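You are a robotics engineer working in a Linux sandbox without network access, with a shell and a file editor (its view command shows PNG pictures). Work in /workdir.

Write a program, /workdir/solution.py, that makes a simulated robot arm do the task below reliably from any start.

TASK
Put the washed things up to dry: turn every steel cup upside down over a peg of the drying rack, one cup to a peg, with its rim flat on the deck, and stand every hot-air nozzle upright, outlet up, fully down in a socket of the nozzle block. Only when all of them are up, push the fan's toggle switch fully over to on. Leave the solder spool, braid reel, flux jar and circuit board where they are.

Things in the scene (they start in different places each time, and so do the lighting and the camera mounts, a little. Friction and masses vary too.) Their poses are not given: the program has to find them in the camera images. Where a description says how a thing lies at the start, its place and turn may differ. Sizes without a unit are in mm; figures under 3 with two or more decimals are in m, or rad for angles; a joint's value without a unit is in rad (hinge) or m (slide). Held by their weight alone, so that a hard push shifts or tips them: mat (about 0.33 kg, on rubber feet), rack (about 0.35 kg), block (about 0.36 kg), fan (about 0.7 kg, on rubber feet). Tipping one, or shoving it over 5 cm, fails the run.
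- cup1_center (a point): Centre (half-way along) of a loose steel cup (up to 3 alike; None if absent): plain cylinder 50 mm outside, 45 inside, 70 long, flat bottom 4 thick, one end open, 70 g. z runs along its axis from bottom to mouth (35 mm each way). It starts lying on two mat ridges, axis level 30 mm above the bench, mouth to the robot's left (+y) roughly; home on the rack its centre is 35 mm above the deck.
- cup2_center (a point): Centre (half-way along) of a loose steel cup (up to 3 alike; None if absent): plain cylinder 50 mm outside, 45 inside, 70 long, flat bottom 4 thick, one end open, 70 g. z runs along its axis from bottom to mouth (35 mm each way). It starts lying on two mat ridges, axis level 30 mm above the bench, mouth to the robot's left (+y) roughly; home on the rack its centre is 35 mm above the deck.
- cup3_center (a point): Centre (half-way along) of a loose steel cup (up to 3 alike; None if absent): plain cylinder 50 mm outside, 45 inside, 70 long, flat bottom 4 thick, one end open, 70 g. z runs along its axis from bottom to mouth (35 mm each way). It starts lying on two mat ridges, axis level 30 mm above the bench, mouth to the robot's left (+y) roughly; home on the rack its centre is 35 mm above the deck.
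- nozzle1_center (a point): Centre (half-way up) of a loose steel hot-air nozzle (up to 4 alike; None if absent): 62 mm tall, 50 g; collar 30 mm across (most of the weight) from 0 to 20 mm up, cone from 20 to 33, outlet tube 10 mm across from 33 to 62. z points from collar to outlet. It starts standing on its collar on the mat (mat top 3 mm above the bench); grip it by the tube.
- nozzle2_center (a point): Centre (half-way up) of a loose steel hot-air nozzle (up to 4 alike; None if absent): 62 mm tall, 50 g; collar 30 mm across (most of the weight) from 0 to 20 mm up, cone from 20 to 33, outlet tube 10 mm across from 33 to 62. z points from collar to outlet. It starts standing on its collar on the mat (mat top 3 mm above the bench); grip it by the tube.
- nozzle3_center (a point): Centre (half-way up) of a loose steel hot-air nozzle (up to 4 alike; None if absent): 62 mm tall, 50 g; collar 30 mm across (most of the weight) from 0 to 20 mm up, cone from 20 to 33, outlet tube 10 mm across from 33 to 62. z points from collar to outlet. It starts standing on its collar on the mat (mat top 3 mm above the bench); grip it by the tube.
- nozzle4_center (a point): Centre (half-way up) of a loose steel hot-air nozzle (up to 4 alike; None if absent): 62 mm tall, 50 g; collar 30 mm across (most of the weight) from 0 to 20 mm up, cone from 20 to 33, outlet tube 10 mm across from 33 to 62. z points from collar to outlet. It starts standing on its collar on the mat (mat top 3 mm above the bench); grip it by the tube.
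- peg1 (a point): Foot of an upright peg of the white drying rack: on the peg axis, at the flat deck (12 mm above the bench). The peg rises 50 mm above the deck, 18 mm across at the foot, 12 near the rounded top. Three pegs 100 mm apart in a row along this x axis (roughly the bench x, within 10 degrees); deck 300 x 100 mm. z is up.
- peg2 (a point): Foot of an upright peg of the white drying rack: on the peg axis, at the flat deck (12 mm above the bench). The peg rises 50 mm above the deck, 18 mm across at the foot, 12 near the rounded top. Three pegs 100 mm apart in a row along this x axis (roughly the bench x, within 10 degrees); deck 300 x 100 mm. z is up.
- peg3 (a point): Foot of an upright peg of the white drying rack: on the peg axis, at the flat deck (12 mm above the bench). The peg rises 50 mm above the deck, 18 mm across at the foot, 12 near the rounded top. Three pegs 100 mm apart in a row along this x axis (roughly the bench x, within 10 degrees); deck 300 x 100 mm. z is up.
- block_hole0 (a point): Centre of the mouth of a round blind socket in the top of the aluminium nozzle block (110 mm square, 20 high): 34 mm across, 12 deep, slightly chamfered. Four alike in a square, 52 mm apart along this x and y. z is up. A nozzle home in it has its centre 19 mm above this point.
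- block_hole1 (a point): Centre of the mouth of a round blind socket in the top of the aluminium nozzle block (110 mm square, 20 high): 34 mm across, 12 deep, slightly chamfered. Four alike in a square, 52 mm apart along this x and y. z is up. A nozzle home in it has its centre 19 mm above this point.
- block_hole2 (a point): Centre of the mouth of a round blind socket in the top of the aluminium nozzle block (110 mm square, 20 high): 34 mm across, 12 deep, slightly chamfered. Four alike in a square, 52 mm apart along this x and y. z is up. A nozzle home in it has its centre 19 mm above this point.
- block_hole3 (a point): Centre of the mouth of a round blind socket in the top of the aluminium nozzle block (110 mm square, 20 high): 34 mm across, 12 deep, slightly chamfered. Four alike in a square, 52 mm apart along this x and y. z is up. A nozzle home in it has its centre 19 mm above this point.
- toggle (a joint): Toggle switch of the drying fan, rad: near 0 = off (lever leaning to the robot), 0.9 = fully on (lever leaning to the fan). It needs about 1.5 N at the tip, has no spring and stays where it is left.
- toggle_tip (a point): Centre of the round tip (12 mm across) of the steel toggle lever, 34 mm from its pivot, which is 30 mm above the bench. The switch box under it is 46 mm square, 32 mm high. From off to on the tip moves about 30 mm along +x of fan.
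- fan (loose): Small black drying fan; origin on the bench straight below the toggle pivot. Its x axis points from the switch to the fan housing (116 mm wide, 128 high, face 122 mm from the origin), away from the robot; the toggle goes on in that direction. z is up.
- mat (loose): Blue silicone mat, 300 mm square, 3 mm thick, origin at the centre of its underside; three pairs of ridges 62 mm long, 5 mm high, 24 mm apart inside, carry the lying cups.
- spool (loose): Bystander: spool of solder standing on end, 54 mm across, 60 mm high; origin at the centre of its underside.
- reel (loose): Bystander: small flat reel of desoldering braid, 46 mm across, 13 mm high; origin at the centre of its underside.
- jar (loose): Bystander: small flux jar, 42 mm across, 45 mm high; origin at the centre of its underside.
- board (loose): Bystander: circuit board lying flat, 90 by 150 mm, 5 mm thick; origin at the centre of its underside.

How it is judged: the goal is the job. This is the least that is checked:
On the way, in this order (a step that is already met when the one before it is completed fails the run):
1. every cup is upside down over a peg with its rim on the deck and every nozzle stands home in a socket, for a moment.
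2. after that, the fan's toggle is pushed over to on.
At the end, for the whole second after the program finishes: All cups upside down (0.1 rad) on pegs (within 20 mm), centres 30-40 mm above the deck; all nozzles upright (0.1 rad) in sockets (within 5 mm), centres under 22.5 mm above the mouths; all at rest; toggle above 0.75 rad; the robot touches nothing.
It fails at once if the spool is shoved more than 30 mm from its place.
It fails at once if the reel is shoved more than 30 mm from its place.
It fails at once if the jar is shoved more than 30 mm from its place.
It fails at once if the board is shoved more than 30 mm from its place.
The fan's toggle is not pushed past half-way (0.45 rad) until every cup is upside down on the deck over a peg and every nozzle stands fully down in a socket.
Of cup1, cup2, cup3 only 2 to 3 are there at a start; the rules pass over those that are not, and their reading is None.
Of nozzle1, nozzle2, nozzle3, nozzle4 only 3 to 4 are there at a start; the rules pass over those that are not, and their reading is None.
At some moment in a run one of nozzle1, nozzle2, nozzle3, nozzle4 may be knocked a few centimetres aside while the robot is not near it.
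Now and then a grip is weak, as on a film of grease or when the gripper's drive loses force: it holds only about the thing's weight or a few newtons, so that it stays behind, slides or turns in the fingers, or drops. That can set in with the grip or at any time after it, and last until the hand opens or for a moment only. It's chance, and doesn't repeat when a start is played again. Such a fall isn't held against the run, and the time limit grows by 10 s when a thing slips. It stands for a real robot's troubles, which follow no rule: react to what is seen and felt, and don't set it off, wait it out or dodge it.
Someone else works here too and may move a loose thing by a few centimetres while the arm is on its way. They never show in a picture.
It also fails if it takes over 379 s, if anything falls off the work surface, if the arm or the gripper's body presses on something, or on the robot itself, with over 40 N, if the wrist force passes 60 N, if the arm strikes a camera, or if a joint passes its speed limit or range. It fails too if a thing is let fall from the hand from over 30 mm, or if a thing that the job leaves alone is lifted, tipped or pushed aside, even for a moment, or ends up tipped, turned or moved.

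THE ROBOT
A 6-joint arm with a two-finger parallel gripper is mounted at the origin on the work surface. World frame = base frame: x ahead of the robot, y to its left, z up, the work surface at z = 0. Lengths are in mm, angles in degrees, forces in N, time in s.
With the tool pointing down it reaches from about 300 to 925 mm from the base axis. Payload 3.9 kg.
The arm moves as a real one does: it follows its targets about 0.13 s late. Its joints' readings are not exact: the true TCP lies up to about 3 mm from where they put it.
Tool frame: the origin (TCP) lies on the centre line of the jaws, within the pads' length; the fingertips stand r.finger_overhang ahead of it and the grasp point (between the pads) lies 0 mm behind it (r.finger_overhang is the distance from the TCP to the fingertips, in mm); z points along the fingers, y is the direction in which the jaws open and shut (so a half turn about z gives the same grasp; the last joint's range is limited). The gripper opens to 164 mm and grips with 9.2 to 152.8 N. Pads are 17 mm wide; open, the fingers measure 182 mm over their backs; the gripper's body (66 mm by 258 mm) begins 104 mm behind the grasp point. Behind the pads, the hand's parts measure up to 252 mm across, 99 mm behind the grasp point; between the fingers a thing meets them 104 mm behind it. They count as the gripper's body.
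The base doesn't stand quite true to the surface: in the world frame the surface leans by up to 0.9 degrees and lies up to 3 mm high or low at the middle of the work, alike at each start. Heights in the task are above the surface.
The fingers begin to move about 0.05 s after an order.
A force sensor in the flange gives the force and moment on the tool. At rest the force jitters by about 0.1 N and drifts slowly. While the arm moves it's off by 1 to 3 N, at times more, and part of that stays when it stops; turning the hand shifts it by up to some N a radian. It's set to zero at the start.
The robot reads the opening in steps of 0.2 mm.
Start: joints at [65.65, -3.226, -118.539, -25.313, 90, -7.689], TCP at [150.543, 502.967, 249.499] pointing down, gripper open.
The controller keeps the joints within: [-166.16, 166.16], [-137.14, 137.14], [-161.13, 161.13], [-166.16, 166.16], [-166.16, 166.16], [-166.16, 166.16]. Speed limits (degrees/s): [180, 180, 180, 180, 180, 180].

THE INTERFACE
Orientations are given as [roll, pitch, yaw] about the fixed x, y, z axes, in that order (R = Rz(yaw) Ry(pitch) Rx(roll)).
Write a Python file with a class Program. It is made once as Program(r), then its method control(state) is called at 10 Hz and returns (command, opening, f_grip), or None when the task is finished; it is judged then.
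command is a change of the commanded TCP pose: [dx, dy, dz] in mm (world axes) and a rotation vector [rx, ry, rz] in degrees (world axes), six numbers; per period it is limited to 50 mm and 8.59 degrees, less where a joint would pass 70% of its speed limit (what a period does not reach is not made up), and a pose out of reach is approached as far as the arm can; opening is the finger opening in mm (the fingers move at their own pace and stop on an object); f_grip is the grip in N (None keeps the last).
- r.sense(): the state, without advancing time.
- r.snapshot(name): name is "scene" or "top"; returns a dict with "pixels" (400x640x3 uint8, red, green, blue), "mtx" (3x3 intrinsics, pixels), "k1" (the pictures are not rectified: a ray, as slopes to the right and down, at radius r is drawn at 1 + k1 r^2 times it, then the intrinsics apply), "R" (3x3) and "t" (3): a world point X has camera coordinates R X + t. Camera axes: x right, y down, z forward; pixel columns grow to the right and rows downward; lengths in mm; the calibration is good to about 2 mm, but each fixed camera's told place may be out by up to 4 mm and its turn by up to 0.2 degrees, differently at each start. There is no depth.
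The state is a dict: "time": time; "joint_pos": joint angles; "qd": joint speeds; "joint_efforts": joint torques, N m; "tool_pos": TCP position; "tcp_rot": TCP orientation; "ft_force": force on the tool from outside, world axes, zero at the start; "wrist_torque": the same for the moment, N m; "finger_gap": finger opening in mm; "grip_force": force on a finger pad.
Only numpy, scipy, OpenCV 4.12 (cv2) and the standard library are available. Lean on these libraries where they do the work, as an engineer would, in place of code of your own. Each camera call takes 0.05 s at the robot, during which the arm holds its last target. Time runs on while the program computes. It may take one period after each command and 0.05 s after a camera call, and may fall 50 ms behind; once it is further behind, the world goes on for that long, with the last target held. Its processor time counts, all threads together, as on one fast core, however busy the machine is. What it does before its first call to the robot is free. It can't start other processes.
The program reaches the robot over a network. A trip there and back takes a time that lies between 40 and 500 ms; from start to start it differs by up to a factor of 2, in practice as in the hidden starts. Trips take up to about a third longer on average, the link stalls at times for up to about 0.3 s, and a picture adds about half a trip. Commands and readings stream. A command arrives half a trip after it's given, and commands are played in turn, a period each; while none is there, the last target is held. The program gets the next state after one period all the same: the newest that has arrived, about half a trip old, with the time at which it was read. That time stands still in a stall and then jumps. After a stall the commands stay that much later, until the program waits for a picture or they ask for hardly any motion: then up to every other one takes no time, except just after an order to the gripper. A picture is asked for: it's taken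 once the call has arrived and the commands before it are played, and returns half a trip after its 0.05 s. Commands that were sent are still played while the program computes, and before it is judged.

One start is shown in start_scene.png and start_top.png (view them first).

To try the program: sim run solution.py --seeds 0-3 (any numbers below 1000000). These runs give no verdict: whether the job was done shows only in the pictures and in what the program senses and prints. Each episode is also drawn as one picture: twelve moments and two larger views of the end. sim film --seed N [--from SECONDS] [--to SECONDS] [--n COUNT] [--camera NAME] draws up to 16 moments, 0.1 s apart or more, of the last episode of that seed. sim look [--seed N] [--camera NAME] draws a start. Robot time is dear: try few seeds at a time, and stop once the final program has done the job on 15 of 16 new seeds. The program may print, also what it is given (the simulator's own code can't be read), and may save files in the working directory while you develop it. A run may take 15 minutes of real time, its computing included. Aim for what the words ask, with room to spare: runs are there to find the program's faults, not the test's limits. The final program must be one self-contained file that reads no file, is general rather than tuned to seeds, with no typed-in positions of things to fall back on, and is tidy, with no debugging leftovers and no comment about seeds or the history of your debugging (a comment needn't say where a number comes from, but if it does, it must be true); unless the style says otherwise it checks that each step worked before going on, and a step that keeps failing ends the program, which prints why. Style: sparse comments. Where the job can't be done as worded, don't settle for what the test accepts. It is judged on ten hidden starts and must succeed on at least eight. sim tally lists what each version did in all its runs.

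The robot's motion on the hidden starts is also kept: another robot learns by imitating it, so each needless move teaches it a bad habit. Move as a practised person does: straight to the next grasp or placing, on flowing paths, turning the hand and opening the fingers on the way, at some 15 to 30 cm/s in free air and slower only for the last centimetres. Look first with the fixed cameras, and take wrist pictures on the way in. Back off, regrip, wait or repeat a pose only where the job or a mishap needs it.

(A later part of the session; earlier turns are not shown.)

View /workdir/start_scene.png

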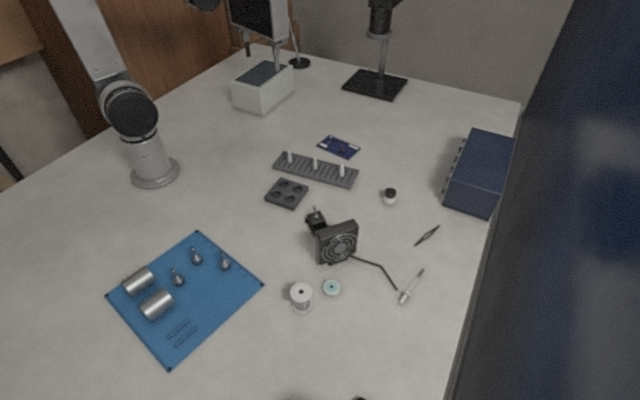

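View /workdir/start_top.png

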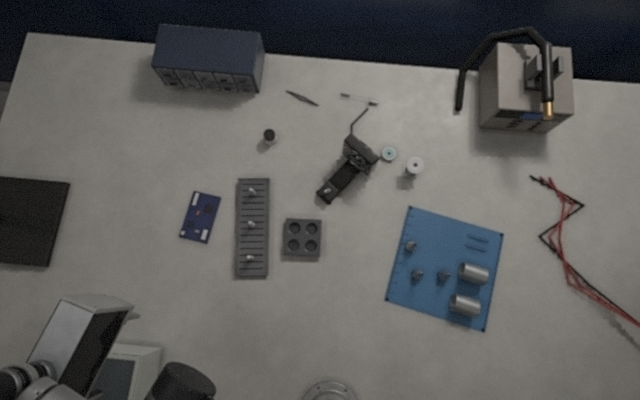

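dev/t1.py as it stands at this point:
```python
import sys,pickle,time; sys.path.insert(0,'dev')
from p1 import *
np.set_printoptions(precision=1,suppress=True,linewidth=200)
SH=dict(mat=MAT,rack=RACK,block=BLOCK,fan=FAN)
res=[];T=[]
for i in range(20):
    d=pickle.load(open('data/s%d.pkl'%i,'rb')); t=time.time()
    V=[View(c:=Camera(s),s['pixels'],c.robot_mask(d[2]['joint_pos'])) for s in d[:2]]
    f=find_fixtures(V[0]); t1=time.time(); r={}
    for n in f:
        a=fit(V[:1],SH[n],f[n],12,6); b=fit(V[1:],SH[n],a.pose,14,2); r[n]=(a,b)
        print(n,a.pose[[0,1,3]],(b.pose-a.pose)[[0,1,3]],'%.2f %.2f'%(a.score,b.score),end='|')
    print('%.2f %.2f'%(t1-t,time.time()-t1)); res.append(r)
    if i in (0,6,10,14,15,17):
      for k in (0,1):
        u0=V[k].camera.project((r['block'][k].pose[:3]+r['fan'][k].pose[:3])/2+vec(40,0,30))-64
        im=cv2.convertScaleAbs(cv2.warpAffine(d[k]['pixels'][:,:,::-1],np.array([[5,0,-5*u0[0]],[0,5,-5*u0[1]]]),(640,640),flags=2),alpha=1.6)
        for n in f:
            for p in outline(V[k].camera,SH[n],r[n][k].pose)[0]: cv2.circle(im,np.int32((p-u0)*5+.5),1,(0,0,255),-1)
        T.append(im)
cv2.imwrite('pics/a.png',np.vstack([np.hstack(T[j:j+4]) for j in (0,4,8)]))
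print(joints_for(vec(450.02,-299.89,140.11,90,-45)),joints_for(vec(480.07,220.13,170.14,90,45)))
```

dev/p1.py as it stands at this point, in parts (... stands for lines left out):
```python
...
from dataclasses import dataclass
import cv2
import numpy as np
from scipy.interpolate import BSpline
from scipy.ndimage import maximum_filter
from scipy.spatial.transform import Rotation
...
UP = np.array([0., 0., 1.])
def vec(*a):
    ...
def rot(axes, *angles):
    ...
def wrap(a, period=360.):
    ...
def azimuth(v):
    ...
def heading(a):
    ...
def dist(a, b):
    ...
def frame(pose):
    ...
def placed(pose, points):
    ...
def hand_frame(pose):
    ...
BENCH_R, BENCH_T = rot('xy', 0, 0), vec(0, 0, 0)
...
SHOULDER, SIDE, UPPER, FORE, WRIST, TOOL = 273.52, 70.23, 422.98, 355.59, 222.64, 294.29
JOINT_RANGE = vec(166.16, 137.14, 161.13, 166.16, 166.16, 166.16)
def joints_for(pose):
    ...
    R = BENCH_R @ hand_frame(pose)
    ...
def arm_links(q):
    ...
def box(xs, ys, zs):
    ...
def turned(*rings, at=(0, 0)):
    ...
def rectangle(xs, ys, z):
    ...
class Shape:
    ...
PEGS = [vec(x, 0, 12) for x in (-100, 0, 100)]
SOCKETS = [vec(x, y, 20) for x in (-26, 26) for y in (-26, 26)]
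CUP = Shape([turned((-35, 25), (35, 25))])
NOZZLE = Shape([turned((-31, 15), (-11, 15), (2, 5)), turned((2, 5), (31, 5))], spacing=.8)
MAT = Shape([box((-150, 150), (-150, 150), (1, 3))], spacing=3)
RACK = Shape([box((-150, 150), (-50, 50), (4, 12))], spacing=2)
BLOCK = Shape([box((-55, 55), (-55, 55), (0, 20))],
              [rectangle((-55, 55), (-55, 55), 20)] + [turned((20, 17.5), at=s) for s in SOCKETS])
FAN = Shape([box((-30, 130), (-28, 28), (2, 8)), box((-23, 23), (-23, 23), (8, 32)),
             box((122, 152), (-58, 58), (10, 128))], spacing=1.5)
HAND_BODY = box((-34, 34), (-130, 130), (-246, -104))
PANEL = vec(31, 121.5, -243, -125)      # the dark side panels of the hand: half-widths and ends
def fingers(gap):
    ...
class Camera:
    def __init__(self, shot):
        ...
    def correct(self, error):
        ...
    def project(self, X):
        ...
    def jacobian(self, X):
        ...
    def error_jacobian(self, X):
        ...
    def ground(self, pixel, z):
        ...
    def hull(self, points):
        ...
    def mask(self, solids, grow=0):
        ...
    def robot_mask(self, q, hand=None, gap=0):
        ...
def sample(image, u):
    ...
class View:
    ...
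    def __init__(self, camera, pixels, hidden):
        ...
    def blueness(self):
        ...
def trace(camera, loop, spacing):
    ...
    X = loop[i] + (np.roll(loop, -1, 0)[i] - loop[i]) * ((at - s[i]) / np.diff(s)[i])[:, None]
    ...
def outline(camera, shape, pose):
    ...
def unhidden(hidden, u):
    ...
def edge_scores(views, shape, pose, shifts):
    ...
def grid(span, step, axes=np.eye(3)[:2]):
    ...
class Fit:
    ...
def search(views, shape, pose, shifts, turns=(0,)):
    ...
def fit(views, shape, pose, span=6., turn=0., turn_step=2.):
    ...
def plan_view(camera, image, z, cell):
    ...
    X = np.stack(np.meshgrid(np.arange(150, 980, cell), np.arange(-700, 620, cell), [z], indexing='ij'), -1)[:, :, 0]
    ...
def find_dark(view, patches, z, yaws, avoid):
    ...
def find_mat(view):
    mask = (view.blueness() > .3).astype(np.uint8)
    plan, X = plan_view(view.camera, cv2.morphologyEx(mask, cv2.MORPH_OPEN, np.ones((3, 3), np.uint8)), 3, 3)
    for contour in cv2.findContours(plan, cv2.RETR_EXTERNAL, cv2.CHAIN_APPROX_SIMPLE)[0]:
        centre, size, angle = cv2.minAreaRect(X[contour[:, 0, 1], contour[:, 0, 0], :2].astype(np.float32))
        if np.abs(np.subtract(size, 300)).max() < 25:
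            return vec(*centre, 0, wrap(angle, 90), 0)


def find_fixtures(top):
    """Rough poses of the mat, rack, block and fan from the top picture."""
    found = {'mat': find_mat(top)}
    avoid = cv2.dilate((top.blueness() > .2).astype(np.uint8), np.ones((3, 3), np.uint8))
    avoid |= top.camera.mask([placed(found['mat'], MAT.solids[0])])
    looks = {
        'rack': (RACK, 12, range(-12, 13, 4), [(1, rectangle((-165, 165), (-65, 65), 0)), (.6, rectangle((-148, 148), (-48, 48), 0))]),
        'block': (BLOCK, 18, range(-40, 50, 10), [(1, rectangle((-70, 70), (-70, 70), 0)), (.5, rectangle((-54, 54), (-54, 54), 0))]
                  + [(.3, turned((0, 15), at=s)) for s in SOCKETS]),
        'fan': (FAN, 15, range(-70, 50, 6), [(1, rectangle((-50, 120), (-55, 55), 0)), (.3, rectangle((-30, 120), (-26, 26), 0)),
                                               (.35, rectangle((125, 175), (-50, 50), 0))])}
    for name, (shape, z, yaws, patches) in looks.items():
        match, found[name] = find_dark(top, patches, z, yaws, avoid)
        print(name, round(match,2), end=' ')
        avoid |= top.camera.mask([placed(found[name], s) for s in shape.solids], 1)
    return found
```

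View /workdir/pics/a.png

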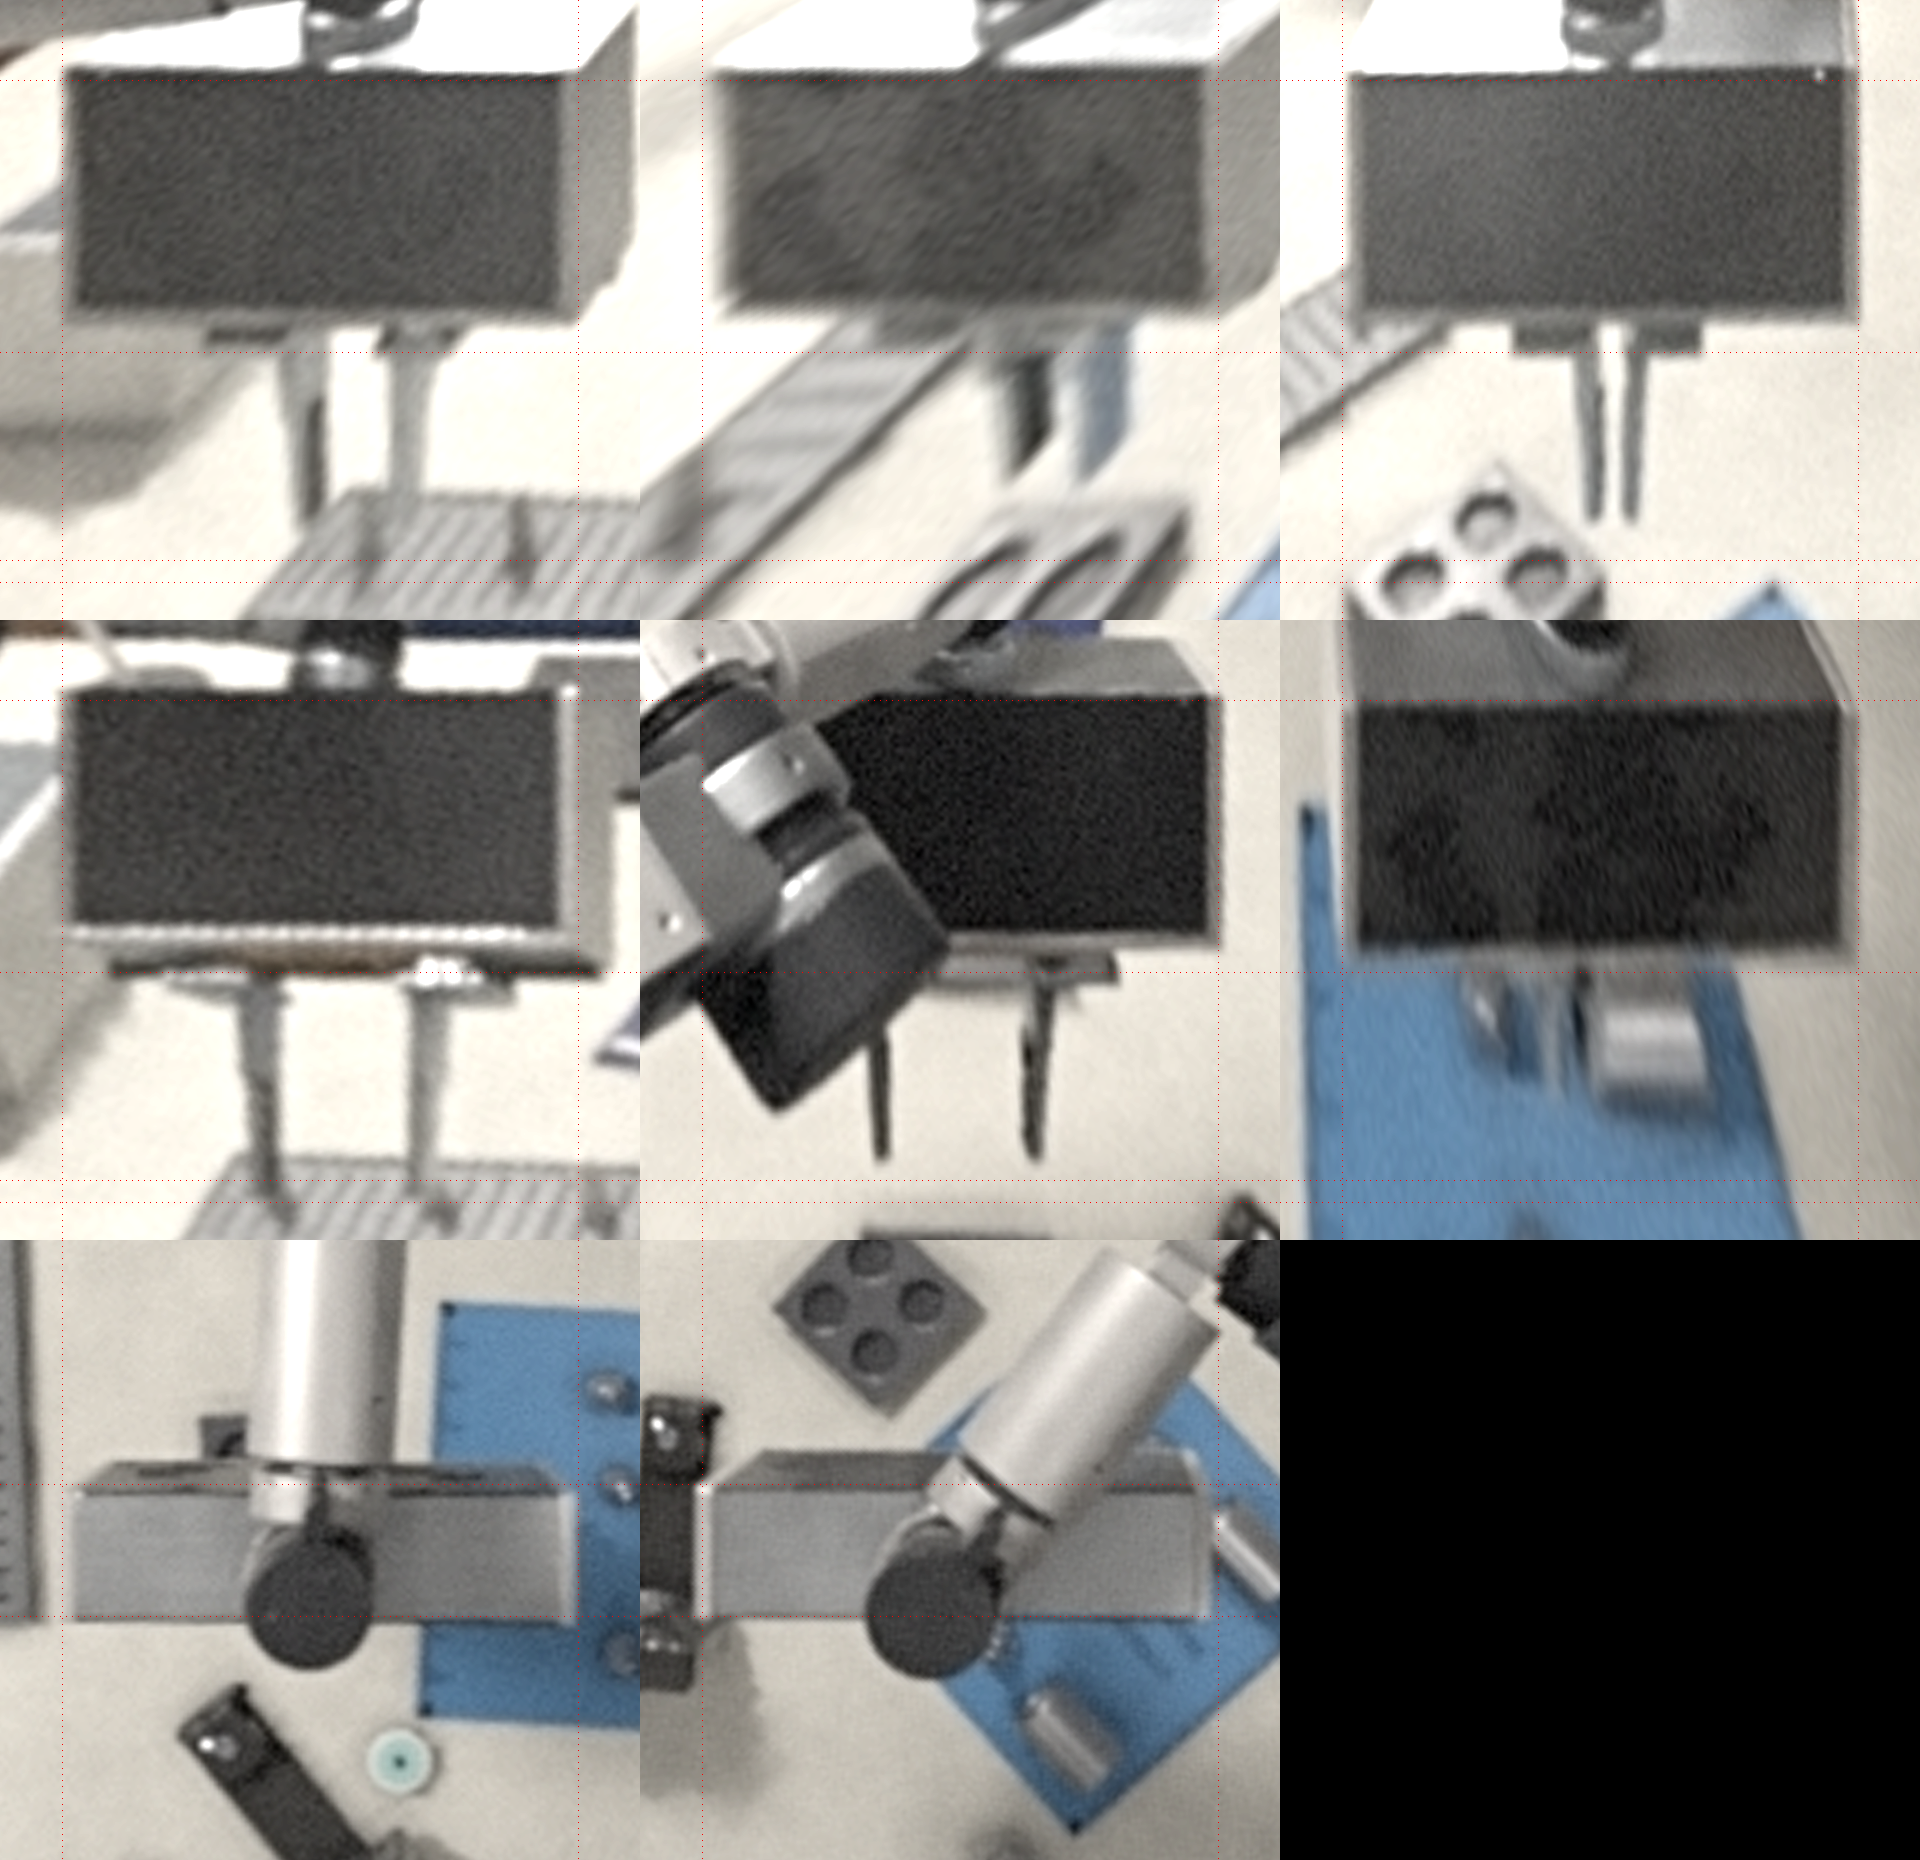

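```bash
cd /workdir; sed -i 's/view.blueness() > .3)/view.blueness() > .16)/; s/top.blueness() > .2)/top.blueness() > .16)/' dev/p1.py
cat >> dev/t1.py <<'E'
T=[]
for k in (0,1):
  row=[]
  for n,z,xr in (('rack',12,(-175,175)),('block',20,(-87.5,87.5)),('fan',8,(-80,270)),('mat',3,(-175,175))):
    s=(xr[1]-xr[0])/500; acc=0
    for i in range(20):
        d=pickle.load(open('data/s%d.pkl'%i,'rb')); c=Camera(d[k])
        X=np.stack(np.meshgrid(xr[1]-np.arange(500)*s,(250-np.arange(500))*s,[z],indexing='ij'),-1)[:,:,0]
        acc=acc+sample(d[k]['pixels'][:,:,::-1].astype(np.float32),c.project(placed(res[i][n][k].pose,X)))
    im=cv2.convertScaleAbs(acc/20,alpha=1.8); im[250,::5]=im[::5,250]=(0,0,255); row.append(im)
  T.append(np.hstack(row))
cv2.imwrite('pics/b.png',np.vstack(T))
for n in SH: print(n,np.mean([r[n][0].pose for r in res],0),np.mean([r[n][1].pose-r[n][0].pose for r in res],0))
E
python3 dev/t1.py | tail -11
```

View /workdir/pics/a.png

View /workdir/pics/b.png

```text
rack 0.81 block 0.87 fan 0.83 mat [ 415.4 -299.9   12.9] [-1.3  2.   0. ] 0.77 0.75|rack [565.1 254.7  -2. ] [ 8.5 -0.8  0. ] 0.62 0.63|block [498.5 117.3   3.5] [ 0.  -0.5  0. ] 0.55 0.52|fan [613.1  18.3 -20.5] [-2.4  1.1  0. ] 0.66 0.63|0.30 0.13
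rack 0.83 block 0.89 fan 0.84 mat [ 532.3 -244.3   -8.6] [-0.5 -1.1  0. ] 0.71 0.77|rack [511.1 267.8  -4. ] [ 4.4 -4.1 -0.5] 0.61 0.68|block [457.7  53.9  -2. ] [ 4.2 -3.1  0. ] 0.51 0.57|fan [678.2  -5.4 -27. ] [ 0.5 -1.3  0. ] 0.65 0.70|0.28 0.13
rack 0.8 block 0.87 fan 0.86 mat [ 424.8 -304.4    2. ] [5. 8. 0.] 0.74 0.77|rack [563.7 160.4   6. ] [7.  0.5 0.5] 0.63 0.63|block [462.8 -22.9   1. ] [4.9 6.  0.5] 0.57 0.62|fan [657.7 -56.   -9. ] [2.  3.6 2. ] 0.69 0.60|0.29 0.14
rack 0.83 block 0.9 fan 0.89 mat [ 580.  -166.9   10.3] [ 6.2 -4.2  0. ] 0.75 0.71|rack [476.8 224.    2.5] [ 7.8 -6.   0. ] 0.64 0.70|block [504.5  80.9  -0.5] [ 6.9 -6.4  0.5] 0.60 0.69|fan [664.1  80.9   5. ] [ 3.7 -5.3  0. ] 0.70 0.58|0.29 0.15
rack 0.81 block 0.9 fan 0.9 mat [ 526.  -239.9   12.5] [ 2.3 -0.2  0. ] 0.77 0.73|rack [421.9 308.    1.5] [ 6.7 -2.5  0.5] 0.71 0.72|block [469.7 101.3   2.5] [ 4.2 -1.5  0.5] 0.64 0.61|fan [687.7  63.4  -2.5] [ 4.  -0.9  0. ] 0.73 0.64|0.30 0.15
rack 0.82 block 0.89 fan 0.91 mat [ 611.2 -253.9  -14.5] [-6.9 -1.5  0. ] 0.75 0.77|rack [452.7 337.    2.5] [-4.2 -5.8 -0.5] 0.61 0.68|block [604.  164.   -0.5] [-3.3 -2.5  0. ] 0.55 0.62|fan [667.9 -44.6  -9. ] [-7.3 -2.8  0.5] 0.71 0.68|0.29 0.13
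[ -54.4   26.2  -91.3   11.6  114.3 -153.2] [  35.5   19.5 -101.3   -0.7   54.8  -44.8]
mat [ 515.2 -226.     0.    -2.8    0. ] [-0.8  1.1  0.   0.1  0. ]
rack [491.8 283.1   0.   -0.6   0. ] [ 1.7 -1.5  0.   0.   0. ]
block [501.7 104.4   0.   -1.1   0. ] [ 0.7 -0.7  0.   0.1  0. ]
fan [664.9  63.7   0.  -19.7   0. ] [-1.5  0.2  0.   0.5  0. ]
```

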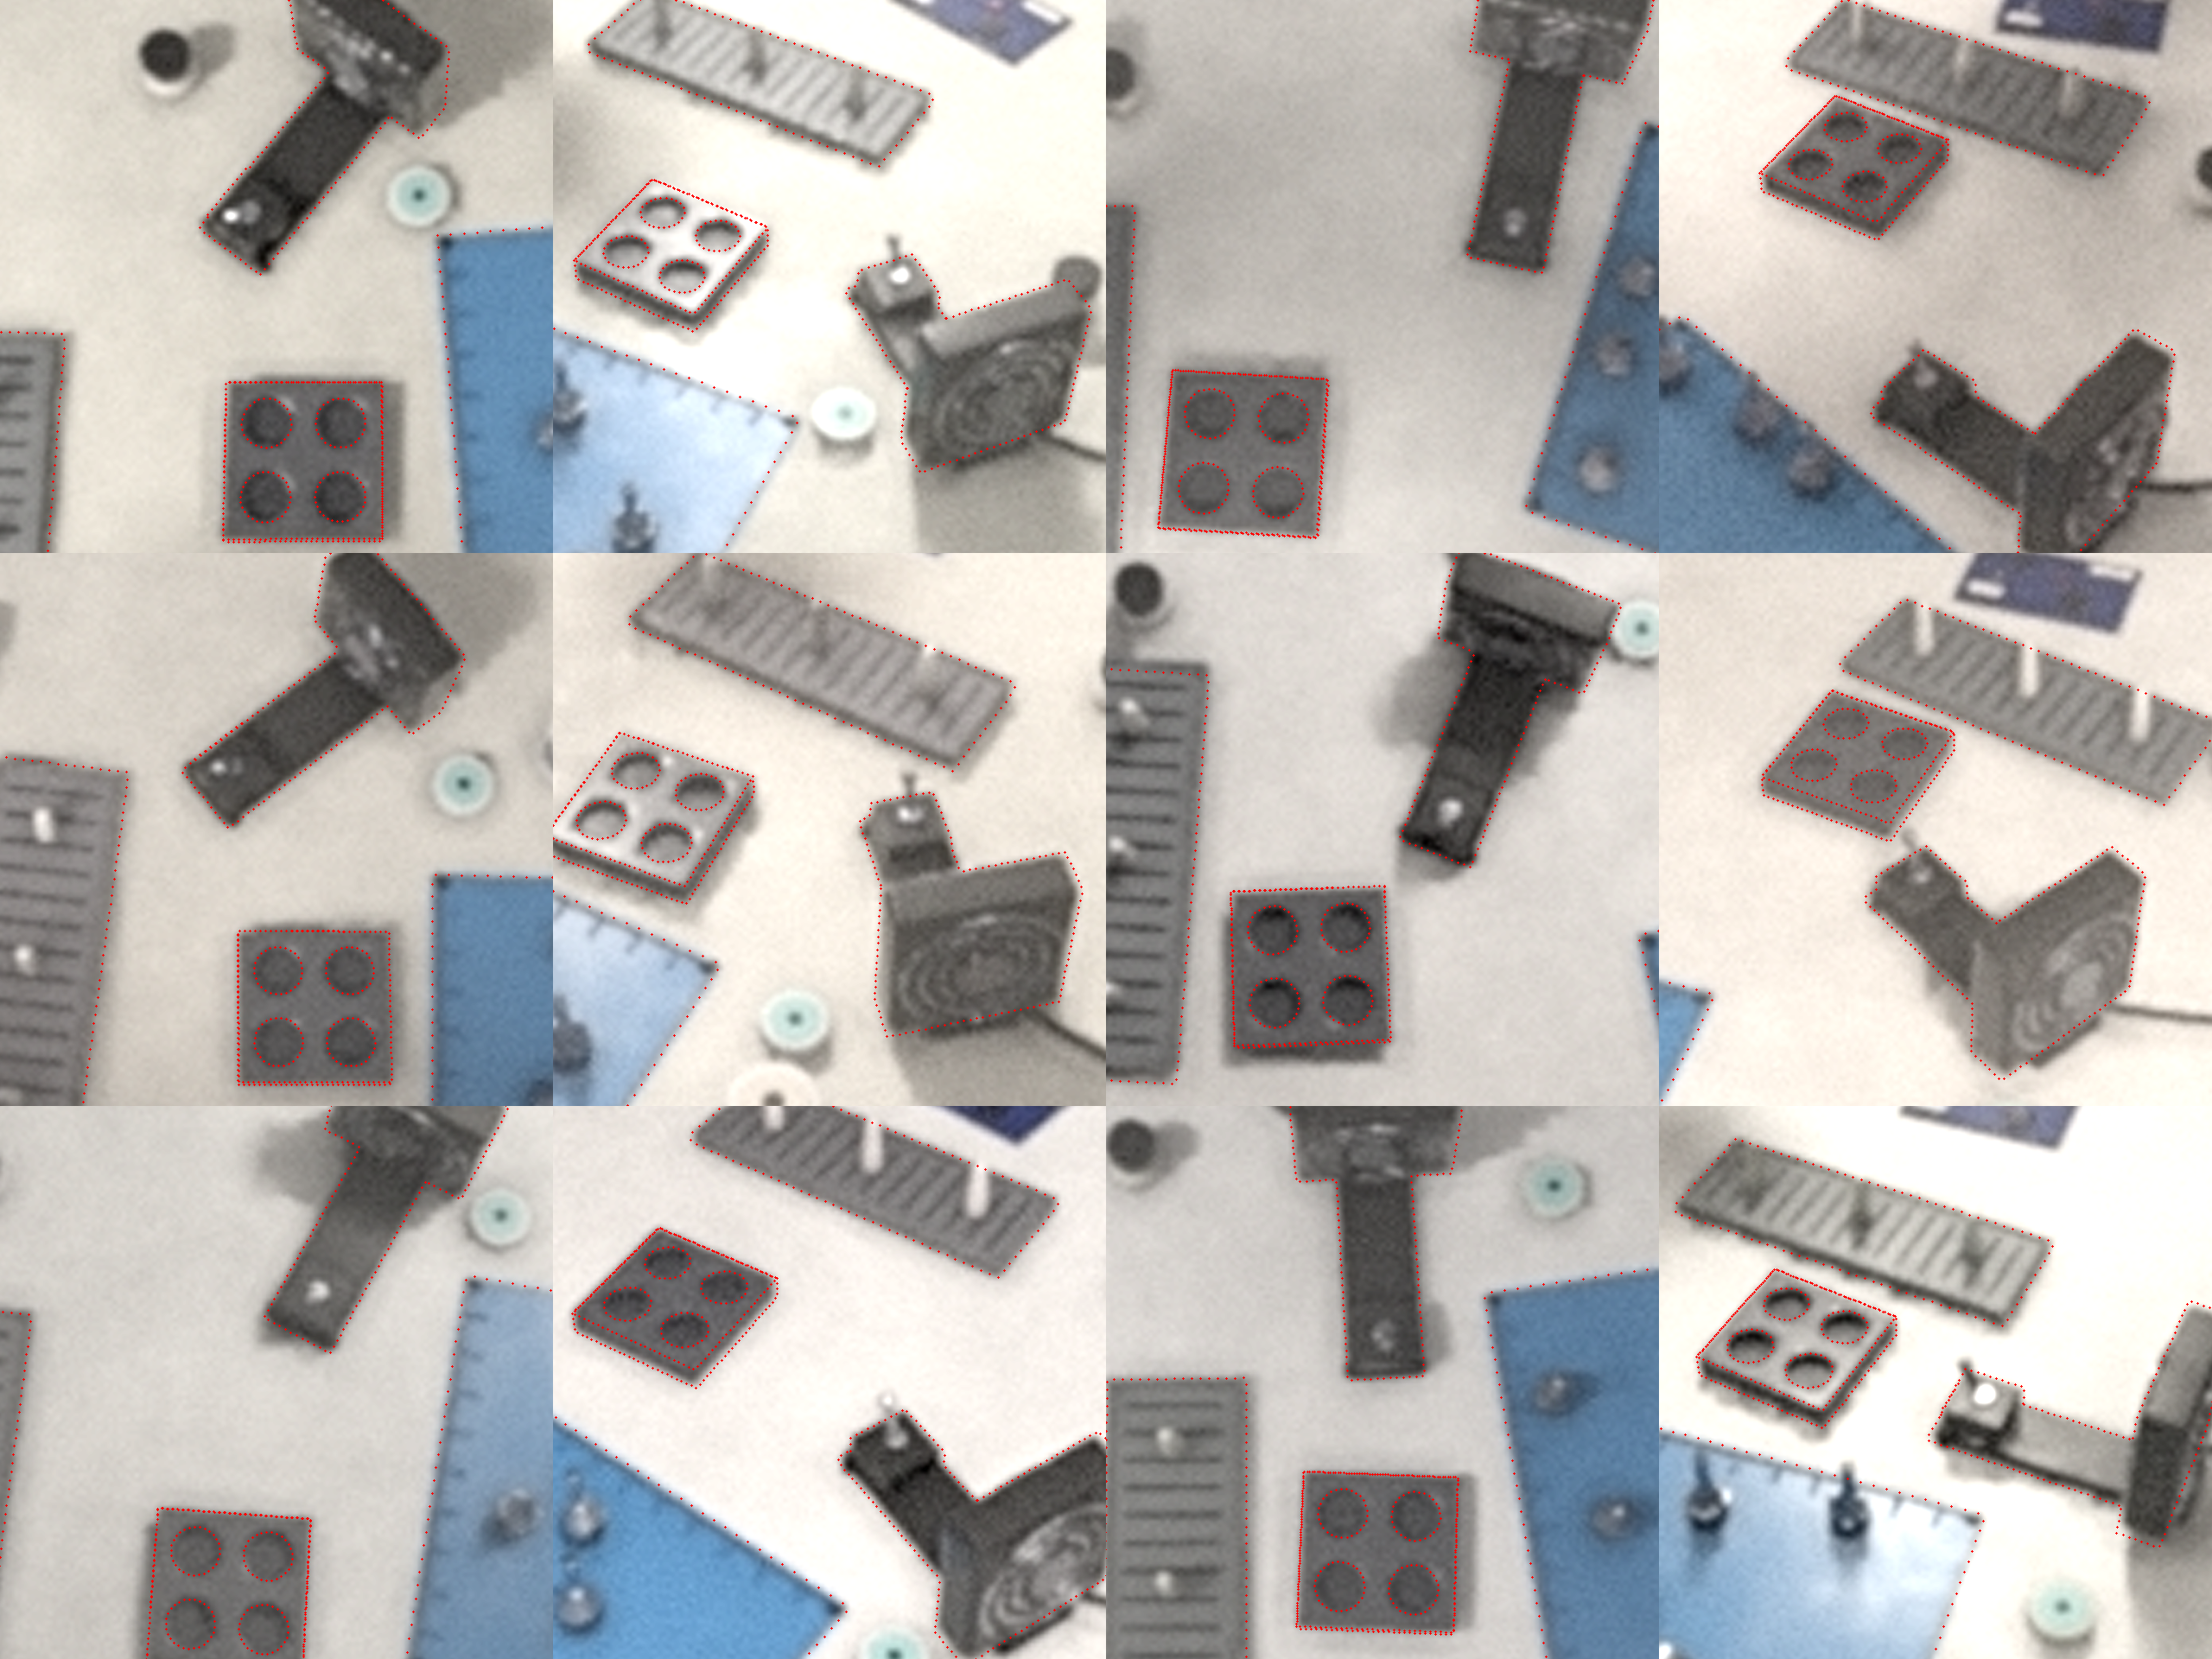

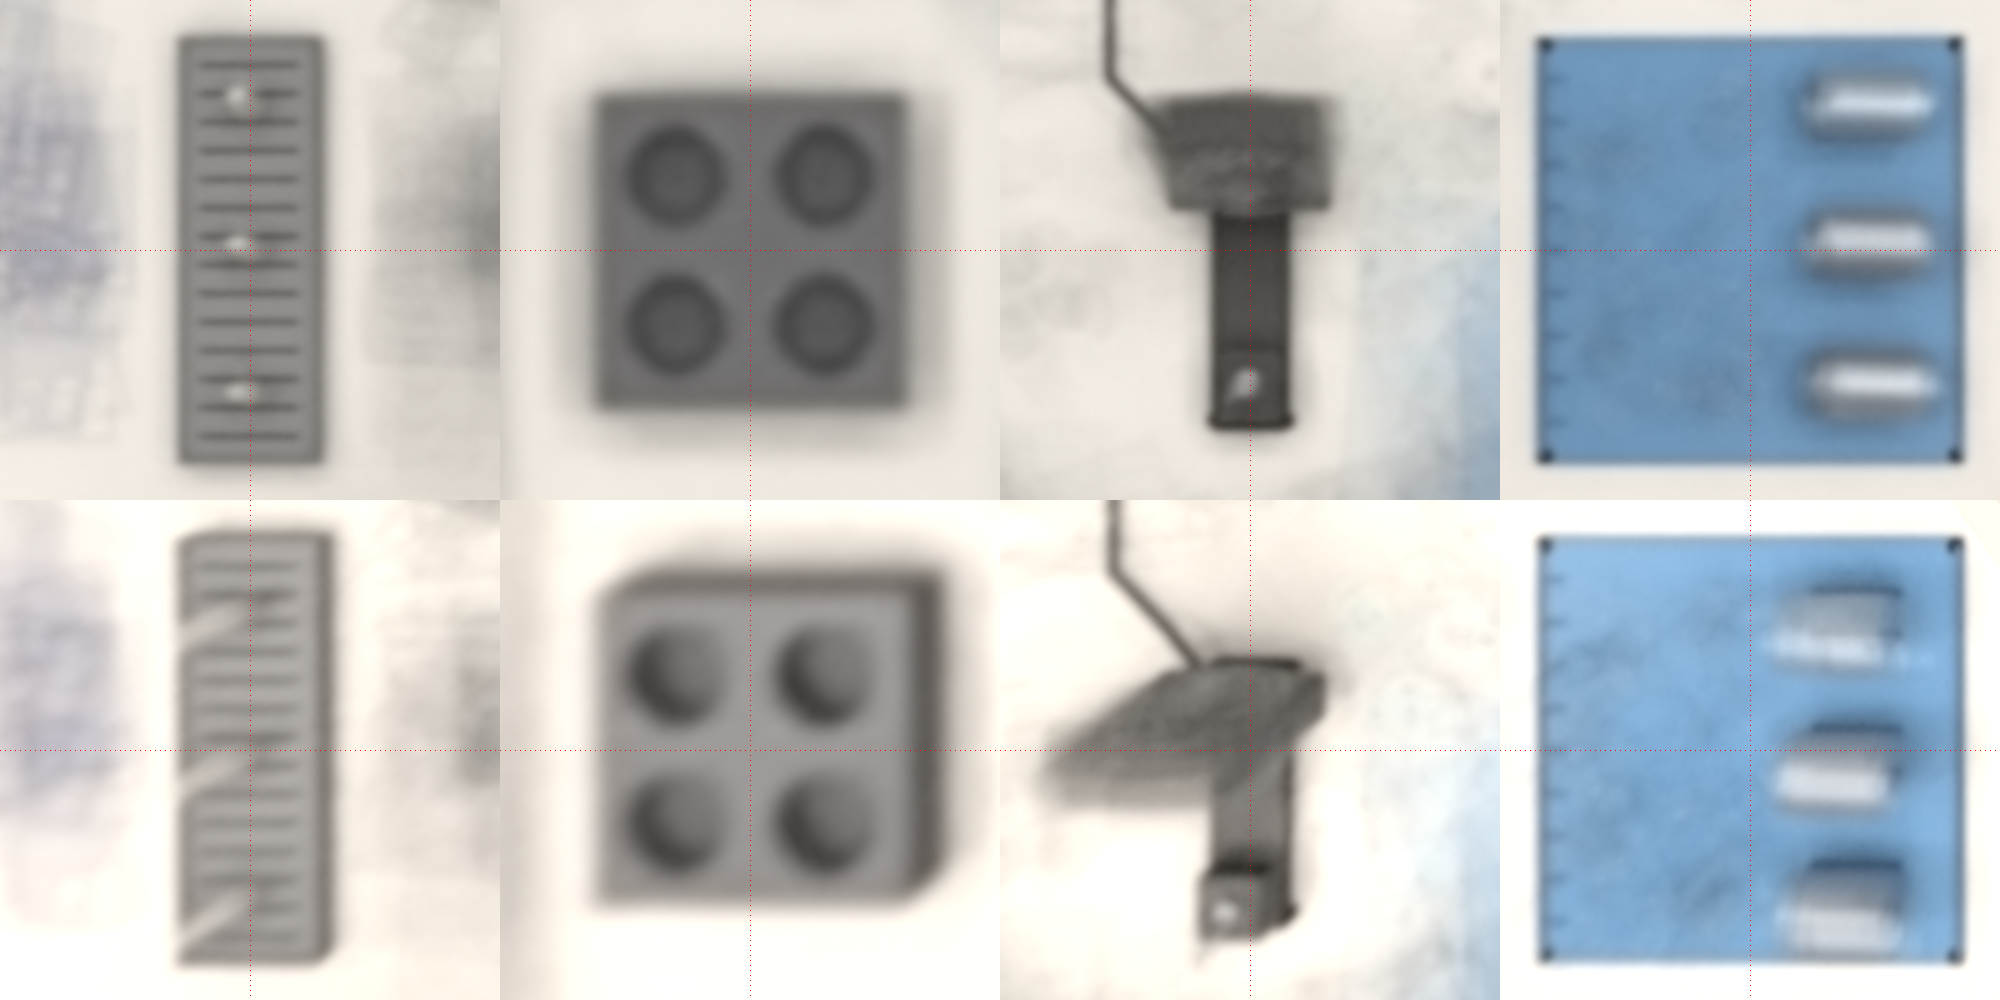

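```bash
cd /workdir; cat > dev/t2.py <<'E'
import sys,pickle,time; sys.path.insert(0,'dev')
import p1; from p1 import *
p1.print=lambda *a,**k:0
np.set_printoptions(precision=1,suppress=True,linewidth=200)
D=[]
for i in range(20):
    d=pickle.load(open('data/s%d.pkl'%i,'rb'))
    V=[View(c:=Camera(s),s['pixels'],c.robot_mask(d[2]['joint_pos'])) for s in d[:2]]
    f=find_fixtures(V[0]); a=fit(V[:1],FAN,f['fan'],12,6); b=fit(V[1:],FAN,a.pose,14,2)
    D.append([V,[a.pose,b.pose]])
def mk(p): return Shape([box((p[0],130),(-p[1],p[1]),(p[2],p[3])),box((-23,23),(-23,23),(8,32)),box((p[4],p[5]),(-58,58),(p[6],128))],[rectangle((-23,23),(-23,23),32)],spacing=1.5)
def sc(p,upd=False):
    s=mk(p);t=0
    for V,P in D:
        for k in (0,1):
            f=search([V[k]],s,P[k],grid(2,.5),(-.5,0,.5) if upd else (0,)); t+=f.score
            if upd:P[k]=f.pose
    return t/40
p=vec(-28,28,2,8,122,152,10)
for it in range(4):
    b=sc(p,1)
    for j in range(7):
        for s in (1,-1):
            while True:
                q=p.copy();q[j]+=s;v=sc(q)
                if v>b:b=v;p=q
                else:break
    print(p,b)
E
python3 dev/t2.py
```

```bash
cd /workdir; cat > dev/t3.py <<'E'
import sys,pickle,time; sys.path.insert(0,'dev')
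import p1; from p1 import *
p1.print=lambda *a,**k:0
np.set_printoptions(precision=1,suppress=True,linewidth=200)
RACK2=Shape([box((-150, 150), (-50, 50), (0, 12))],[rectangle((-150,150),(-50,50),12)]+[rectangle((x-3.3,x+3.3),(-35,35),12) for x in range(-130,131,20)], spacing=2)
def steel_on_mat(view, mat):
    b = view.blueness()
    on = view.camera.mask([placed(mat, box((-143, 143), (-143, 143), [3]))]) > 0
    level = cv2.morphologyEx(b * on, cv2.MORPH_CLOSE, np.ones((27, 27), np.uint8))
    return np.where(on, 1 - b / np.maximum(level, .1), 0).clip(0, 1).astype(np.float32)
E=[];EC=[];T=[];ER=[];EB=[]
for i in range(20):
    d=pickle.load(open('data/s%d.pkl'%i,'rb'))
    V=[View(c:=Camera(s),s['pixels'],c.robot_mask(d[2]['joint_pos'])) for s in d[:2]]
    f=find_fixtures(V[0]); a=fit(V[:1],MAT,f['mat'],12,6); b=fit(V[1:],MAT,a.pose,14,2); off=(b.pose-a.pose)
    r=[]
    for n,S in(('rack',RACK2),('block',BLOCK)):
        a2=fit(V[:1],S,f[n],8,6); b2=fit(V[1:],S,a2.pose+off,8,2); r.append((b2.pose-a2.pose)[:2])
    ER.append(r[0]-r[1]);EB.append(r[1]-off[:2])
    g=steel_on_mat(V[0],a.pose); plan,X=plan_view(V[0].camera,g,25,2)
    dt=cv2.distanceTransform((plan>.55).astype(np.uint8),cv2.DIST_L2,5)*2
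    n,lab,st,cen=cv2.connectedComponentsWithStats((dt>14).astype(np.uint8))
    cups=[]
    for j in range(1,n):
        if st[j,4]<40: continue
        c=fit(V[:1],CUP,vec(*X[lab==j].mean(0)[:2],30,a.pose[3]+90,90),10,6,3); c2=fit(V[1:],CUP,c.pose+off,6); cups.append(c); EC.append(np.r_[(c2.pose-c.pose-off)[:2],c.score*100,c2.score*100,c.pose[3]-a.pose[3]-90])
    g[V[0].camera.mask([placed(c.pose,CUP.solids[0]) for c in cups],2)>0]=0
    plan,X=plan_view(V[0].camera,cv2.GaussianBlur(g,(0,0),2),25,2)
    pk=np.argwhere((plan==maximum_filter(plan,17))&(plan>.1)); print(i,len(cups),(plan[tuple(pk.T)]*100).round())
    for p in pk:
        if plan[tuple(p)]<.25: continue
        p0=vec(*X[tuple(p)][:2],34,0,0)
        c=fit(V[:1],NOZZLE,p0,6); c2=fit(V[1:],NOZZLE,p0+off*(1,1,0,0,0),6)
        w=cv2.GaussianBlur(g,(0,0),1); u=V[0].camera.project(vec(*p0[:2],25)); yy,xx=np.mgrid[:400,:640]
        for _ in range(3):
            ww=np.maximum(w-.15,0)*(np.hypot(xx-u[0],yy-u[1])<8); u=vec((ww*xx).sum(),(ww*yy).sum())/ww.sum()
        ce=V[0].camera.ground(u,25)
        E.append(np.r_[(c2.pose-c.pose-off)[:2],(c2.pose-off)[:2]-ce[:2],c.pose[:2]-ce[:2],c.score*100,c2.score*100])
        if len(T)<96:
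         for k,cc in ((0,c),(1,c2)):
          u0=V[k].camera.project(cc.pose[:3])-10
          im=cv2.convertScaleAbs(cv2.warpAffine(d[k]['pixels'][:,:,::-1],np.array([[8,0,-8*u0[0]],[0,8,-8*u0[1]]]),(160,160),flags=2),alpha=1.8)
          for p in outline(V[k].camera,NOZZLE,cc.pose)[0]: cv2.circle(im,np.int32((p-u0)*8+.5),1,(0,0,255),-1)
          T.append(im)
cv2.imwrite('pics/a.png',np.vstack([np.hstack(T[j:j+12]) for j in range(0,96,12)]))
for e in (E,EC,ER,EB): e=np.array(e); print('mean',e.mean(0),'sd',e.std(0),'min',e.min(0),'max',e.max(0))
E
python3 dev/t3.py
```

View /workdir/pics/a.png

```text
[-29.  28.   1.  12. 122. 152.  13.] 0.616969715838241
[-29.  28.   1.  12. 122. 152.  13.] 0.617458546885948
[-29.  28.   1.  13. 122. 152.  13.] 0.6173964937439899
[-29.  28.   1.  13. 122. 152.  13.] 0.6176220911921512
```

```text
0 2 [56. 49. 53. 52.]
1 3 [63. 51. 48.]
2 2 [59. 67. 63.]
3 2 [58. 57. 55.]
4 2 [56. 64. 52.]
5 2 [66. 60. 64. 49.]
6 2 [70. 59. 25. 62. 53.]
7 2 [55. 58. 38. 56.]
8 3 [64. 42. 19. 31. 63.]
9 2 [54. 50. 61.]
10 3 [45. 46. 40. 47.]
11 2 [45. 21. 46. 45.]
12 3 [50. 69. 10. 56. 13. 51.]
13 2 [58. 62. 56.]
14 3 [60. 52. 43.]
15 2 [59. 49. 33.]
16 2 [47. 56. 13. 53. 46.]
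17 2 [63. 54. 52. 54.]
18 2 [62. 51. 43. 59.]
19 2 [11. 51. 46. 50.]
mean [ 0.3 -0.9  1.4 -2.2  1.1 -1.3 48.9 49.5] sd [2.4 3.2 2.1 2.  2.3 3.2 4.7 6.9] min [ -4.8  -7.1  -4.5  -8.4  -6.8 -13.5  32.6  28.8] max [ 6.6 15.3  6.1  5.1  5.8 10.2 59.6 70.9]
mean [-0.2  0.9 56.7 52.2  0.2] sd [3.7 2.8 3.4 6.5 1.2] min [-8.7 -3.8 49.1 33.2 -2.2] max [ 8.7  8.7 64.1 67.5  3.8]
mean [-0.1  1.6] sd [1.4 3.9] min [-2.7 -7.2] max [2.6 8. ]
mean [ 1.5 -1.8] sd [1.9 1.4] min [-2.3 -5.5] max [4.7 1.8]
```

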